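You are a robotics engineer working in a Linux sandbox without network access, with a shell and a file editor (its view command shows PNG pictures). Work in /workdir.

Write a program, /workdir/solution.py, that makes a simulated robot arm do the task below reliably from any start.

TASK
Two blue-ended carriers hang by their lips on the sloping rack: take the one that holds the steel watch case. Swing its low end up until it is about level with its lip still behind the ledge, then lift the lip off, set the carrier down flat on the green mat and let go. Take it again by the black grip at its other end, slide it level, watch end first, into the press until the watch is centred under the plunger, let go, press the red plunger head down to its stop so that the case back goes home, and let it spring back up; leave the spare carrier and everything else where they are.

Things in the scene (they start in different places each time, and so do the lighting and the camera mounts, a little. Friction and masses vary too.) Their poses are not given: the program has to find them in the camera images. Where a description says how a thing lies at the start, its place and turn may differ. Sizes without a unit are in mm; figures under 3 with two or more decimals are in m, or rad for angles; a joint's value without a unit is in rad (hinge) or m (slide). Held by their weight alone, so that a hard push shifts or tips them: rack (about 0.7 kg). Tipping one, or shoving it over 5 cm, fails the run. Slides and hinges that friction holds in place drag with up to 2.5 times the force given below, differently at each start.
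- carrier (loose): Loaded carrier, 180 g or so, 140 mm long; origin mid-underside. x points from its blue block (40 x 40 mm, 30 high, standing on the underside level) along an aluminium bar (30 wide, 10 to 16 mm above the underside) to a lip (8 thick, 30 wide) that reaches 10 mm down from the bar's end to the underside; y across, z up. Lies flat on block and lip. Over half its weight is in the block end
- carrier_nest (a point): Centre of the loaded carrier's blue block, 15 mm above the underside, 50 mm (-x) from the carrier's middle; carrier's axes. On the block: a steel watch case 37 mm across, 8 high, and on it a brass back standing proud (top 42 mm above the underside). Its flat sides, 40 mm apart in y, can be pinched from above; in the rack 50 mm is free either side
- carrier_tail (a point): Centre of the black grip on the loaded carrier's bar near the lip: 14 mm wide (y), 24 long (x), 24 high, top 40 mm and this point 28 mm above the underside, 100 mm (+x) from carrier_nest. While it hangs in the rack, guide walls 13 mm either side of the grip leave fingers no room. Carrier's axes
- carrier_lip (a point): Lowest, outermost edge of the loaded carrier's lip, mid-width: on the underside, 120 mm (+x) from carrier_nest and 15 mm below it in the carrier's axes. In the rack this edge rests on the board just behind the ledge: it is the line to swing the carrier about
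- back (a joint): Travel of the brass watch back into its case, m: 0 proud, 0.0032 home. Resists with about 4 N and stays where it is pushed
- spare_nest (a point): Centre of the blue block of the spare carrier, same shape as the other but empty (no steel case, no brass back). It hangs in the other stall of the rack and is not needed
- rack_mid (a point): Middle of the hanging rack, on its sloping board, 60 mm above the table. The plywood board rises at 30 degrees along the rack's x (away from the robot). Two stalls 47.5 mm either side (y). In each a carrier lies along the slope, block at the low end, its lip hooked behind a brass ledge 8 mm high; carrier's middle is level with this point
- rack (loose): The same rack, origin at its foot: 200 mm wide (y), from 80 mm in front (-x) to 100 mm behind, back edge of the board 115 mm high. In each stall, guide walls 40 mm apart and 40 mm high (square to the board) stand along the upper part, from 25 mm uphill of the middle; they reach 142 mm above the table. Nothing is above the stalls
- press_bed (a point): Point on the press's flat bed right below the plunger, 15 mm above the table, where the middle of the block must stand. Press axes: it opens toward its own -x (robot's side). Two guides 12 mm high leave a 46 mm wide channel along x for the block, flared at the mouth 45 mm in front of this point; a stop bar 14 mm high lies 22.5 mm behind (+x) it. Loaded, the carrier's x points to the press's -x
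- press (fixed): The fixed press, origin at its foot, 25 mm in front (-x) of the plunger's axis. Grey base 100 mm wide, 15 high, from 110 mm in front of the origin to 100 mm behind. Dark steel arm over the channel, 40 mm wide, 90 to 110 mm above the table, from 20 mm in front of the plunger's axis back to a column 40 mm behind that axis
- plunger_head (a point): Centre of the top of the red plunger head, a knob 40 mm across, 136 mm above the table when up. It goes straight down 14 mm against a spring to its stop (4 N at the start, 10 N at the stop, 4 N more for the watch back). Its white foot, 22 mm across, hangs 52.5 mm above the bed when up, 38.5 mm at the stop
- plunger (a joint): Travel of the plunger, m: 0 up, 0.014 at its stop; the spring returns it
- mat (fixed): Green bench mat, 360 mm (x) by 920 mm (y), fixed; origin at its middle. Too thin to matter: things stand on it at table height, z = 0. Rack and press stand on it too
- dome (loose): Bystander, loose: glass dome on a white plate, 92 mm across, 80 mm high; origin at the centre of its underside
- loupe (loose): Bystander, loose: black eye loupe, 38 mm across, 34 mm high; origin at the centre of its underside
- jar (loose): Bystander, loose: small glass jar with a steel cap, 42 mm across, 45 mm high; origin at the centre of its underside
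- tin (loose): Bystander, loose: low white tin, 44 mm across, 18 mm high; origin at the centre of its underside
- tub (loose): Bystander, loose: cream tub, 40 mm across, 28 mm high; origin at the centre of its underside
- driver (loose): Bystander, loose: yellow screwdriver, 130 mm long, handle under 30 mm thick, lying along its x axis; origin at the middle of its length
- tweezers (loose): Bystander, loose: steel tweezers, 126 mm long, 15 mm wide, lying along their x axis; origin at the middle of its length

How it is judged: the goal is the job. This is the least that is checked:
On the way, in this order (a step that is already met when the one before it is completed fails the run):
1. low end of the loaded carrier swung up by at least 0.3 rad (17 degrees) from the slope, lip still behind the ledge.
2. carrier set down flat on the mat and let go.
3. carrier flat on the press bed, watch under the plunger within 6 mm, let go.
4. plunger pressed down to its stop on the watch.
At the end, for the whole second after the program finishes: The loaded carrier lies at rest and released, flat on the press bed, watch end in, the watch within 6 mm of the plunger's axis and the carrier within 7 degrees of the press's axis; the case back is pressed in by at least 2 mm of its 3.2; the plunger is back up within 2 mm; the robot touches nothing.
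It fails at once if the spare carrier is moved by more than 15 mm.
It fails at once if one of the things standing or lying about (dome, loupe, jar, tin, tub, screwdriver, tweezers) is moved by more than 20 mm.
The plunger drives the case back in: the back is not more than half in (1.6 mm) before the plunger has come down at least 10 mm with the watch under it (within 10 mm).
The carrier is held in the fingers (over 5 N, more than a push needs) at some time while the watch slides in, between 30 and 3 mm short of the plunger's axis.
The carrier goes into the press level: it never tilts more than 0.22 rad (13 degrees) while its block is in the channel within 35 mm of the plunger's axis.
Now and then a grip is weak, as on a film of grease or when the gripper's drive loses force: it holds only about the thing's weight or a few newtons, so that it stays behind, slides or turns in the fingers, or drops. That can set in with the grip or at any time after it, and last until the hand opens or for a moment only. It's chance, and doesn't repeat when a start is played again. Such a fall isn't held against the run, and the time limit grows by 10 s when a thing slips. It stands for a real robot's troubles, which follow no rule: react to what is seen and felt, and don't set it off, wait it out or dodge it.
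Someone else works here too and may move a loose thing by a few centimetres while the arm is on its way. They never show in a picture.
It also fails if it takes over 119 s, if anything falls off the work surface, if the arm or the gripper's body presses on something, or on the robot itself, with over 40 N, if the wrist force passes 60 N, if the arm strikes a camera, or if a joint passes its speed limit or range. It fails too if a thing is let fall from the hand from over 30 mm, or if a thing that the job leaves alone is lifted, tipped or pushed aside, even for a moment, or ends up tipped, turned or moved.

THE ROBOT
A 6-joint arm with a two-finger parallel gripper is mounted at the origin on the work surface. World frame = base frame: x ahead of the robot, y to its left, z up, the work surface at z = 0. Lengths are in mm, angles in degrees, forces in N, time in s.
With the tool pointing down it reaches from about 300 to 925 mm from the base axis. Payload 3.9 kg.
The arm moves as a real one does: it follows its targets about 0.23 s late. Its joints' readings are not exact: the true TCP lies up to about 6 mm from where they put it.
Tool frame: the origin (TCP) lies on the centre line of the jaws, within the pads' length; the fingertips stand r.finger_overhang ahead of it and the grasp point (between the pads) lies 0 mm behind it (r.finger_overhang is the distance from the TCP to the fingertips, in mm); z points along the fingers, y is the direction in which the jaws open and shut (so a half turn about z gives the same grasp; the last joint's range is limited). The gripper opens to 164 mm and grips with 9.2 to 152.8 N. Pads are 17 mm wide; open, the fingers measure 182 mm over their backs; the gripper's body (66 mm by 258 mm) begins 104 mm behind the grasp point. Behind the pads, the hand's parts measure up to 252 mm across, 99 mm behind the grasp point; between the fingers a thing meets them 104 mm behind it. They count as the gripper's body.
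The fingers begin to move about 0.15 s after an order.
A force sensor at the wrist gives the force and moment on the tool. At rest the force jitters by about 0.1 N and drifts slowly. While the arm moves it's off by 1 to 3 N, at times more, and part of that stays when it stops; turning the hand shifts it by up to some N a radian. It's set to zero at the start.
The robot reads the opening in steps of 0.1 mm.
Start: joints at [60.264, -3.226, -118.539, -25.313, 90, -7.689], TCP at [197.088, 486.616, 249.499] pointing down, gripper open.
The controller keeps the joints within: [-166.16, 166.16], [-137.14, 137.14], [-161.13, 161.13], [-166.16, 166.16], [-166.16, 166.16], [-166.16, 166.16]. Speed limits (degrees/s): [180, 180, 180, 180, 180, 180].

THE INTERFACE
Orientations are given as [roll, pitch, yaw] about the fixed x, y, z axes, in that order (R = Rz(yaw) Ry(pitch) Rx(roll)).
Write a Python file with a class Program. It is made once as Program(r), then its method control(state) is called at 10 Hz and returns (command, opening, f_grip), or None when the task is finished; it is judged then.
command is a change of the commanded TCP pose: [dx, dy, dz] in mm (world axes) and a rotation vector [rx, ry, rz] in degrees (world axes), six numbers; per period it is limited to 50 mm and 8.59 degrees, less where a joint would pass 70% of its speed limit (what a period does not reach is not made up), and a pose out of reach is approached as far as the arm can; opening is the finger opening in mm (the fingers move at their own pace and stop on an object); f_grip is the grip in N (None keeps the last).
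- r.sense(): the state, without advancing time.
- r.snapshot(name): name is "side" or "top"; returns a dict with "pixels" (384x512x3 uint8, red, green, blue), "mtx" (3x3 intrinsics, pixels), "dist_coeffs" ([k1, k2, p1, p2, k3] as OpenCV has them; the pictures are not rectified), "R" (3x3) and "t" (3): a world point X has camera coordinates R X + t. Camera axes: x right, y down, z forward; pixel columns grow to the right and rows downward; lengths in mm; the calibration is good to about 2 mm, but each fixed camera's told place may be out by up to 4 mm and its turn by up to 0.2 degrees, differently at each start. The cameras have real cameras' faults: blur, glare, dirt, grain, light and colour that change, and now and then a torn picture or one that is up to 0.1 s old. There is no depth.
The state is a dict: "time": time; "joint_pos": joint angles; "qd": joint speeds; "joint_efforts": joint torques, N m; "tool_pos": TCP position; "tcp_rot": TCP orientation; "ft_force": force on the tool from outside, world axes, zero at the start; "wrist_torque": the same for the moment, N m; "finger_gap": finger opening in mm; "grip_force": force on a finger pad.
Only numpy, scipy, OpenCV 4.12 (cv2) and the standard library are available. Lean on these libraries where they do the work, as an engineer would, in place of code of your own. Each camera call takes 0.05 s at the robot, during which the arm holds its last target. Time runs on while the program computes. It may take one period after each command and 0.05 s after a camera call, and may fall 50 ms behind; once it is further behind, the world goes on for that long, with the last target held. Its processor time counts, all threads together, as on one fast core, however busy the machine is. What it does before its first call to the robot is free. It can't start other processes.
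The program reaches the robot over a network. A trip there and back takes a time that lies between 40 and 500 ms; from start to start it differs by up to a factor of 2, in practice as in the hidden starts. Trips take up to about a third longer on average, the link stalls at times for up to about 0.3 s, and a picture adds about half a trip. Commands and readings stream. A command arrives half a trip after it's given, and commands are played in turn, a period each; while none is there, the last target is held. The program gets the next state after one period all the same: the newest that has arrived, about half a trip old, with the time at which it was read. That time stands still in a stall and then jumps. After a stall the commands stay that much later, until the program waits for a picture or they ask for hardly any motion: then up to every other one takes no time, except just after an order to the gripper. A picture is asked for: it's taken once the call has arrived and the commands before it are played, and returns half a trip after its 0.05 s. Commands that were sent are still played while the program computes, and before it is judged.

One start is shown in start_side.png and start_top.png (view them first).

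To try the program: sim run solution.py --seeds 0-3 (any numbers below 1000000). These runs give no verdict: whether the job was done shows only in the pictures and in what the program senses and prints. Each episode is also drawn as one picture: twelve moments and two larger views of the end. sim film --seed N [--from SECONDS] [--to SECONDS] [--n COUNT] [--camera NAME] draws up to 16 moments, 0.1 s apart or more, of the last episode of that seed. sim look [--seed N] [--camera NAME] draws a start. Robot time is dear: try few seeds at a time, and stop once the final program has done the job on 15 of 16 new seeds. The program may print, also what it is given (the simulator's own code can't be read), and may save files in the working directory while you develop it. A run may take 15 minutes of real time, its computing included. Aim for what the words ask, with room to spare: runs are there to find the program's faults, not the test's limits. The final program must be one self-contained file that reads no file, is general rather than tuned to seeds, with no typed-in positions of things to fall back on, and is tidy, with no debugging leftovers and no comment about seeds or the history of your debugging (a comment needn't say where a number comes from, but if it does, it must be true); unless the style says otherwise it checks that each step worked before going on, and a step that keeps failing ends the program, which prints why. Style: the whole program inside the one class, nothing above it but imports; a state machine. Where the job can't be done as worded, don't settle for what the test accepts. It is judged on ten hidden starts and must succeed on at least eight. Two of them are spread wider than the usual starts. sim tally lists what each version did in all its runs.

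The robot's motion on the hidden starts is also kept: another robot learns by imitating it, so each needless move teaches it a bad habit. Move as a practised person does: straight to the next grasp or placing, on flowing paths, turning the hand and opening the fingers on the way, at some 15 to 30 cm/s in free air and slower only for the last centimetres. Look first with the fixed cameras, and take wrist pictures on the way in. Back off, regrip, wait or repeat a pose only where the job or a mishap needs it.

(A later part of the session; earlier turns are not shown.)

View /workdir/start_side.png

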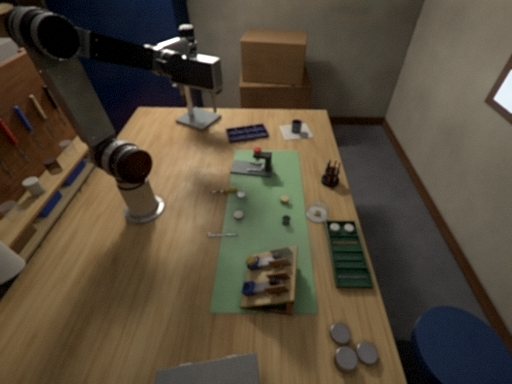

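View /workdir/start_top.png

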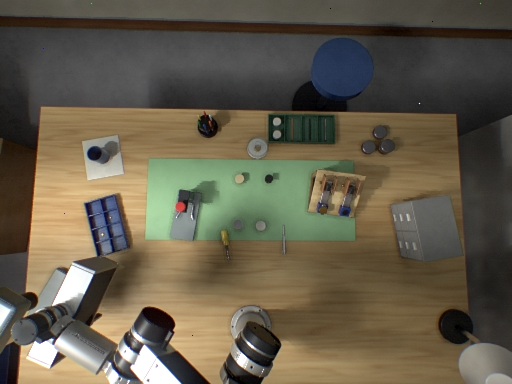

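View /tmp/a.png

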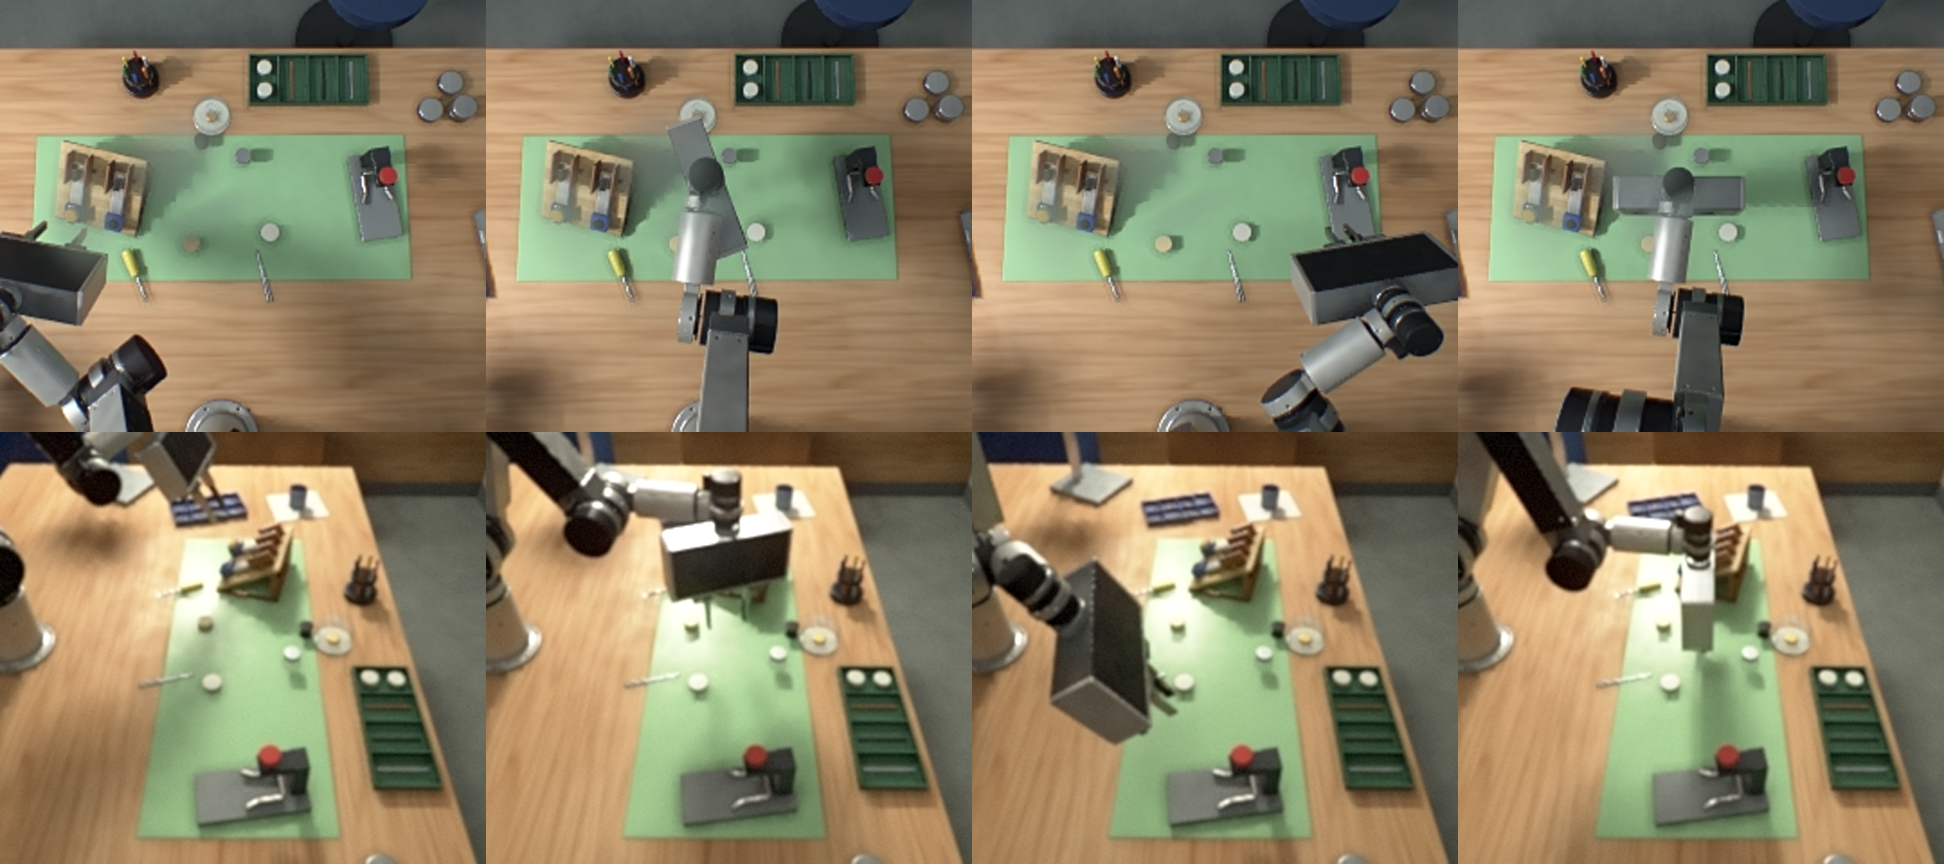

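```bash
cd /workdir; cat > dev/fk.py <<'E'
import pickle,numpy as np,cv2
from scipy.optimize import least_squares
from scipy.spatial.transform import Rotation as Ro
np.set_printoptions(precision=3,suppress=True,linewidth=200)
log,pics=pickle.load(open('/workdir/dev/probe1.pkl','rb'))
Q=np.radians([l[0]['joint_pos'] for l in log]);P=np.array([l[0]['tool_pos'] for l in log]);R=Ro.from_euler('xyz',[l[0]['tcp_rot'] for l in log],degrees=True).as_matrix()
for c,p,st in pics[::2]: print(st['joint_pos'],st['tool_pos'],st['tcp_rot'])
er=np.c_[np.cos(Q[:,0]),np.sin(Q[:,0]),0*Q[:,0]];et=np.c_[-er[:,1],er[:,0],er[:,2]];ez=np.array([0,0,1.])+0*er
u=lambda a:np.sin(a)[:,None]*er+np.cos(a)[:,None]*ez
a1=Q[:,1];a2=a1-Q[:,2];a3=a2+Q[:,3]
A=np.stack([ez,er,et,u(a1),u(a2),u(a3),R[:,:,2]],-1).reshape(-1,7)
x,res,*_=np.linalg.lstsq(A,P.ravel(),rcond=None);print(x,np.abs(A@x-P.ravel()).max())
for i in (0,30,60,100): print(np.degrees(Q[i]),'\n',np.stack([u(a3)[i],et[i],u(a3+np.pi/2)[i]])@R[i])
T=np.array([l[0]['wrist_torque'] for l in log])[:150]; g=np.cross(R[:150,:,2],[0,0,-1.]); k=(g*T).sum()/(g*g).sum(); print(k,(T-k*g).std(0))
ims=[p['pixels'][...,::-1] for c,p,st in pics]
cv2.imwrite('/tmp/a.png',np.vstack([np.hstack([cv2.resize(a,(800,600),interpolation=cv2.INTER_CUBIC) for a in r]) for r in [[ims[4][190:310,80:240],ims[8][190:310,270:430]],[ims[7][95:215,170:330],ims[9][110:260,110:310]]]]))
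E
python3 dev/fk.py
```

View /tmp/a.png

View /workdir/pics/film_2_0.png

```text
[  60.261   -3.227 -118.575  -25.29    90.003   -7.688] [196.897 486.268 249.075] [-179.989    0.058   67.949]
[  60.264   -3.227 -118.574  -25.288   90.001   -7.688] [196.885 486.271 249.087] [-179.991    0.058   67.952]
[  39.228   14.572 -138.29   -83.562   67.702   45.111] [470.173 330.362 190.44 ] [179.995 -30.061 -10.004]
[  -7.398   14.387 -129.86   -54.268   89.944   62.601] [540.175   0.389 100.456] [179.993  -0.06  -69.999]
[ -53.801    7.179 -141.322  -72.837  116.704  -60.379] [ 470.183 -299.61   190.402] [179.997 -30.058   9.998]
[  -7.436   27.24  -133.205  -70.511   89.999   -7.43 ] [540.198   0.317  20.475] [179.99   -0.065  -0.006]
[  -7.425   28.569 -133.405  -72.113   89.981   -7.432] [540.246   0.317  13.112] [179.963  -0.135   0.007]
[273.52  -0.    70.23 422.98 355.59 222.65 294.29] 7.958078640513122e-13
[  60.262   -3.223 -118.573  -25.289   90.      -7.693] 
 [[ 0.991  0.134  0.   ]
 [ 0.134 -0.991  0.   ]
 [-0.     0.     1.   ]]
[  39.229   14.569 -138.29   -83.559   67.699   45.11 ] 
 [[ 0.706 -0.708 -0.   ]
 [-0.655 -0.653 -0.379]
 [-0.269 -0.268  0.925]]
[  -6.982   14.21  -130.165  -54.646   89.769   62.458] 
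 [[ 0.462 -0.887  0.   ]
 [-0.887 -0.462 -0.004]
 [-0.004 -0.002  1.   ]]
[ -53.804    7.177 -141.322  -72.836  116.706  -60.382] 
 [[ 0.494  0.869 -0.   ]
 [ 0.777 -0.441  0.449]
 [-0.391  0.222  0.893]]
2.338998919175604 [0.042 0.032 0.014]
```

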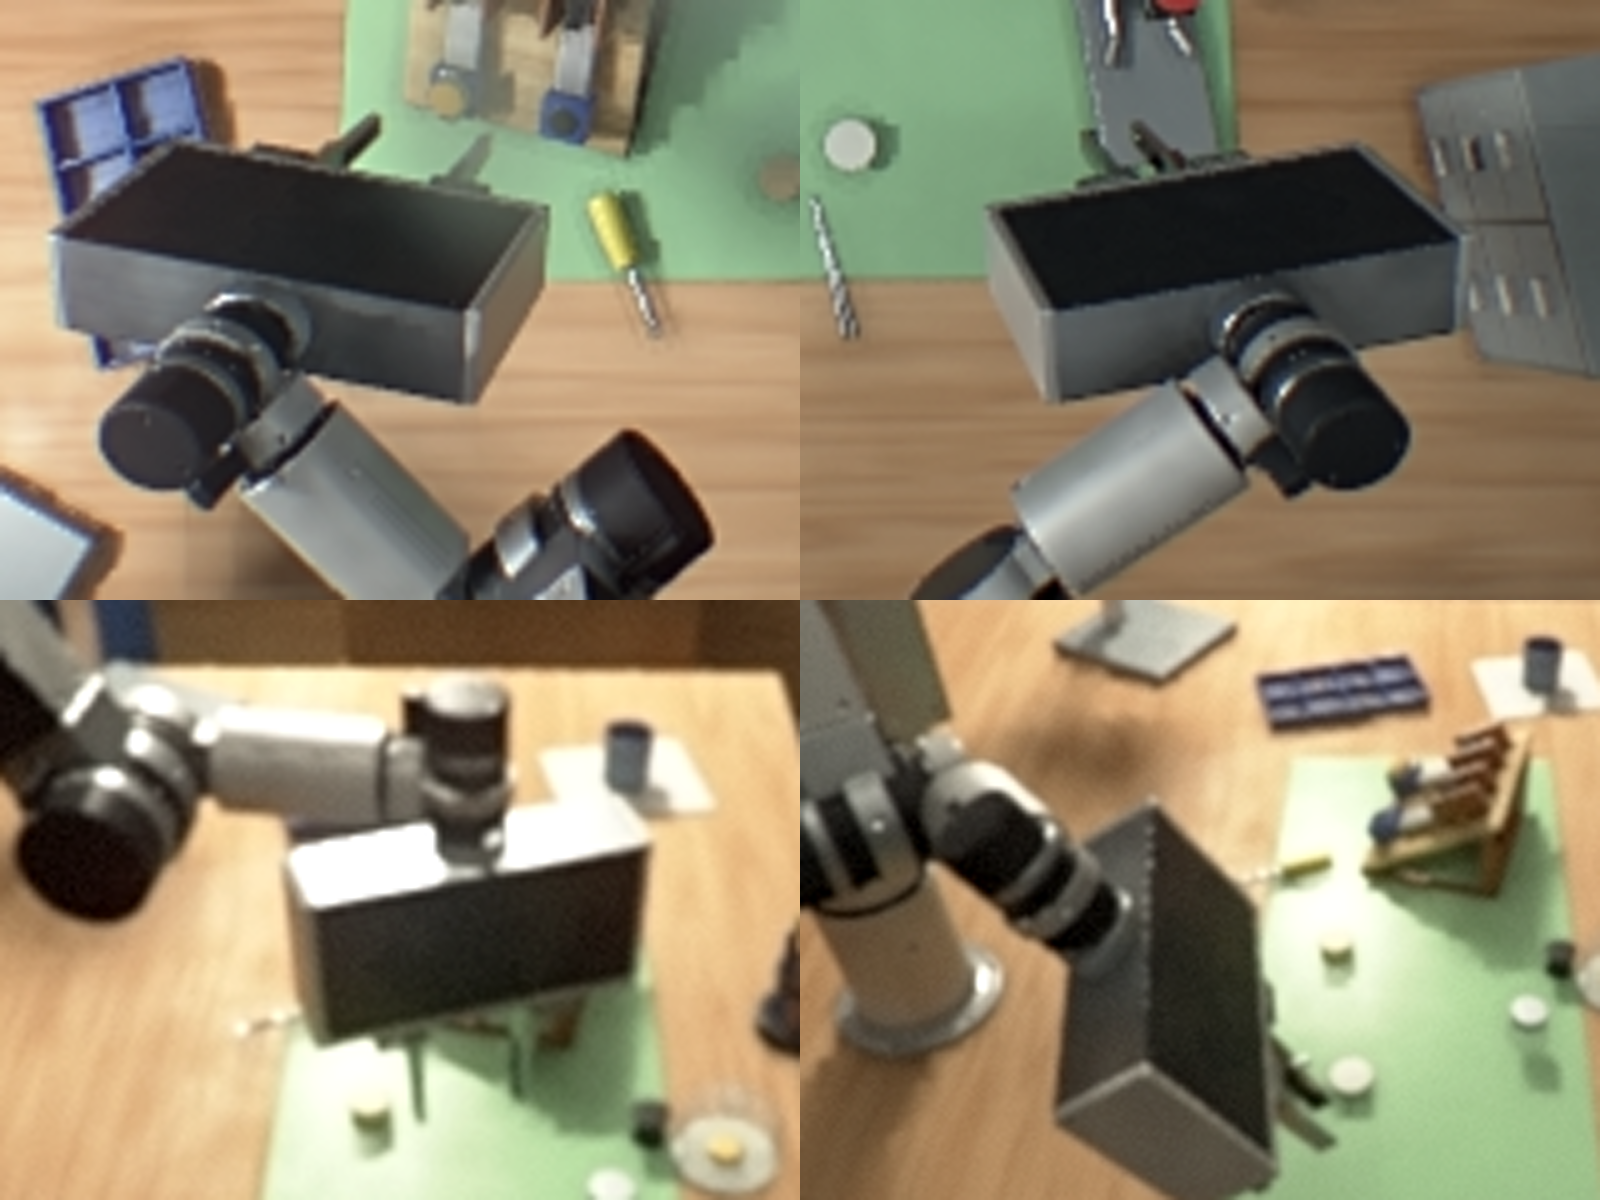

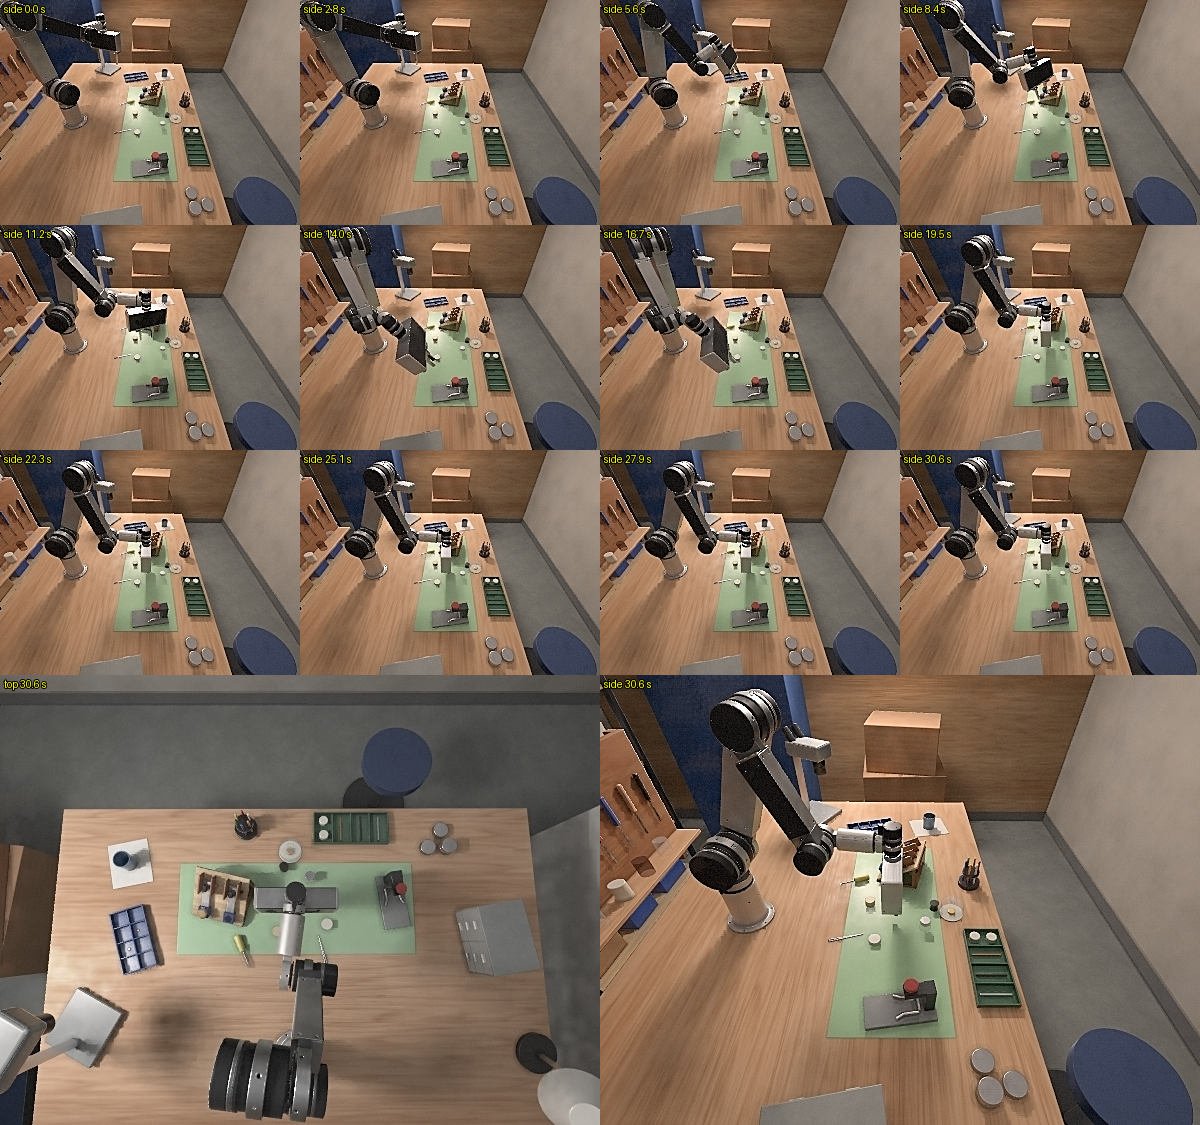

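```bash
cd /workdir; mkdir -p dev/start; cat > dev/probe2.py <<'E'
import pickle,os
class Program:
    def __init__(s,r): s.r=r
    def control(s,st):
        d={c:s.r.snapshot(c) for c in('top','side')}; d['st']=st
        n=len(os.listdir('/workdir/dev/start'))
        p=d['top']; tag='%.3f'%p['t'][0]
        pickle.dump(d,open('/workdir/dev/start/%s.pkl'%tag,'wb')); print(tag,s.r.sense()['time'],st['joint_pos'].round(),p['mtx'][0],p['dist_coeffs'],d['side']['dist_coeffs'],(-p['R'].T@p['t']).round())
E
sim run dev/probe2.py --seeds 0-11 > /tmp/o.txt; grep -v -e picture -e peaks -e printed /tmp/o.txt; python3 - <<'E'
import re,os
t=open('/tmp/o.txt').read()
for m in re.finditer(r'seed (\d+):.*?printed:\s+(\S+)',t,re.S): os.rename(f'/workdir/dev/start/{m[2]}.pkl',f'/workdir/dev/start/s{m[1]}.pkl')
import pickle,cv2,numpy as np
rows=[]
def crop(p,X,h=40):
    u=p['mtx']@(p['R']@X+p['t']);u=(u[:2]/u[2]).astype(int); return cv2.resize(p['pixels'][u[1]-h:u[1]+h,u[0]-h:u[0]+h,::-1],(480,480),interpolation=cv2.INTER_CUBIC)
for s,a,b in((7,[600,-370,60],[580,300,40]),(10,[520,290,60],[540,-290,40])):
    d=pickle.load(open(f'/workdir/dev/start/s{s}.pkl','rb'))
    rows.append(np.hstack([crop(d[c],np.array(X)) for X in(a,b) for c in('top','side')]))
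cv2.imwrite('/tmp/a.png',np.vstack(rows))
E
```

View /tmp/a.png

```text
seed 0: ran (2.51 s)
    -9.539 1.0083 [  60.   -3. -119.  -25.   90.   -8.] [279.648        0.         255.64933333] [0. 0. 0. 0. 0.] [0. 0. 0. 0. 0.] [ 409.   -9. 1234.]
seed 1: ran (2.85 s)
    9.530 1.225 [  60.   -3. -119.  -25.   90.   -8.] [279.648        0.         255.64933333] [0. 0. 0. 0. 0.] [0. 0. 0. 0. 0.] [ 393.    0. 1258.]
seed 2: ran (2.78 s)
    -22.066 1.2583 [  60.   -3. -119.  -25.   90.   -8.] [279.648        0.         255.64933333] [0. 0. 0. 0. 0.] [0. 0. 0. 0. 0.] [ 403.   18. 1262.]
seed 3: ran (2.56 s)
    2.788 1.0333 [  60.   -3. -119.  -25.   90.   -8.] [279.648        0.         255.64933333] [0. 0. 0. 0. 0.] [0. 0. 0. 0. 0.] [4.170e+02 1.000e+00 1.261e+03]
seed 4: ran (3.12 s)
    2.420 1.575 [  60.   -3. -119.  -25.   90.   -8.] [279.648        0.         255.64933333] [0. 0. 0. 0. 0.] [0. 0. 0. 0. 0.] [ 395.  -12. 1259.]
seed 5: ran (2.74 s)
    -2.956 1.225 [  60.   -3. -119.  -25.   90.   -8.] [279.648        0.         255.64933333] [0. 0. 0. 0. 0.] [0. 0. 0. 0. 0.] [ 404.   12. 1248.]
seed 6: ran (2.93 s)
    -18.406 1.4 [  60.   -3. -119.  -25.   90.   -8.] [279.648        0.         255.64933333] [0. 0. 0. 0. 0.] [0. 0. 0. 0. 0.] [ 432.  -14. 1248.]
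seed 7: ran (2.52 s)
    -2.273 1.0417 [  60.   -3. -119.  -25.   90.   -8.] [279.648        0.         255.64933333] [0. 0. 0. 0. 0.] [0. 0. 0. 0. 0.] [ 393.   -8. 1240.]
seed 8: ran (2.86 s)
    -36.516 1.3 [  60.   -3. -119.  -25.   90.   -8.] [279.648        0.         255.64933333] [0. 0. 0. 0. 0.] [0. 0. 0. 0. 0.] [ 423.   10. 1252.]
seed 9: ran (2.7 s)
    8.639 1.2167 [  60.   -3. -119.  -25.   90.   -8.] [279.648        0.         255.64933333] [0. 0. 0. 0. 0.] [0. 0. 0. 0. 0.] [ 4.020e+02 -1.000e+00  1.261e+03]
seed 10: ran (2.41 s)
    -29.182 0.9083 [  60.   -3. -119.  -25.   90.   -8.] [279.648        0.         255.64933333] [0. 0. 0. 0. 0.] [0. 0. 0. 0. 0.] [ 430.   -6. 1266.]
seed 11: ran (2.9 s)
    13.877 1.2667 [  60.   -3. -119.  -25.   90.   -8.] [279.648        0.         255.64933333] [0. 0. 0. 0. 0.] [0. 0. 0. 0. 0.] [ 401.   -7. 1267.]
12 run
```

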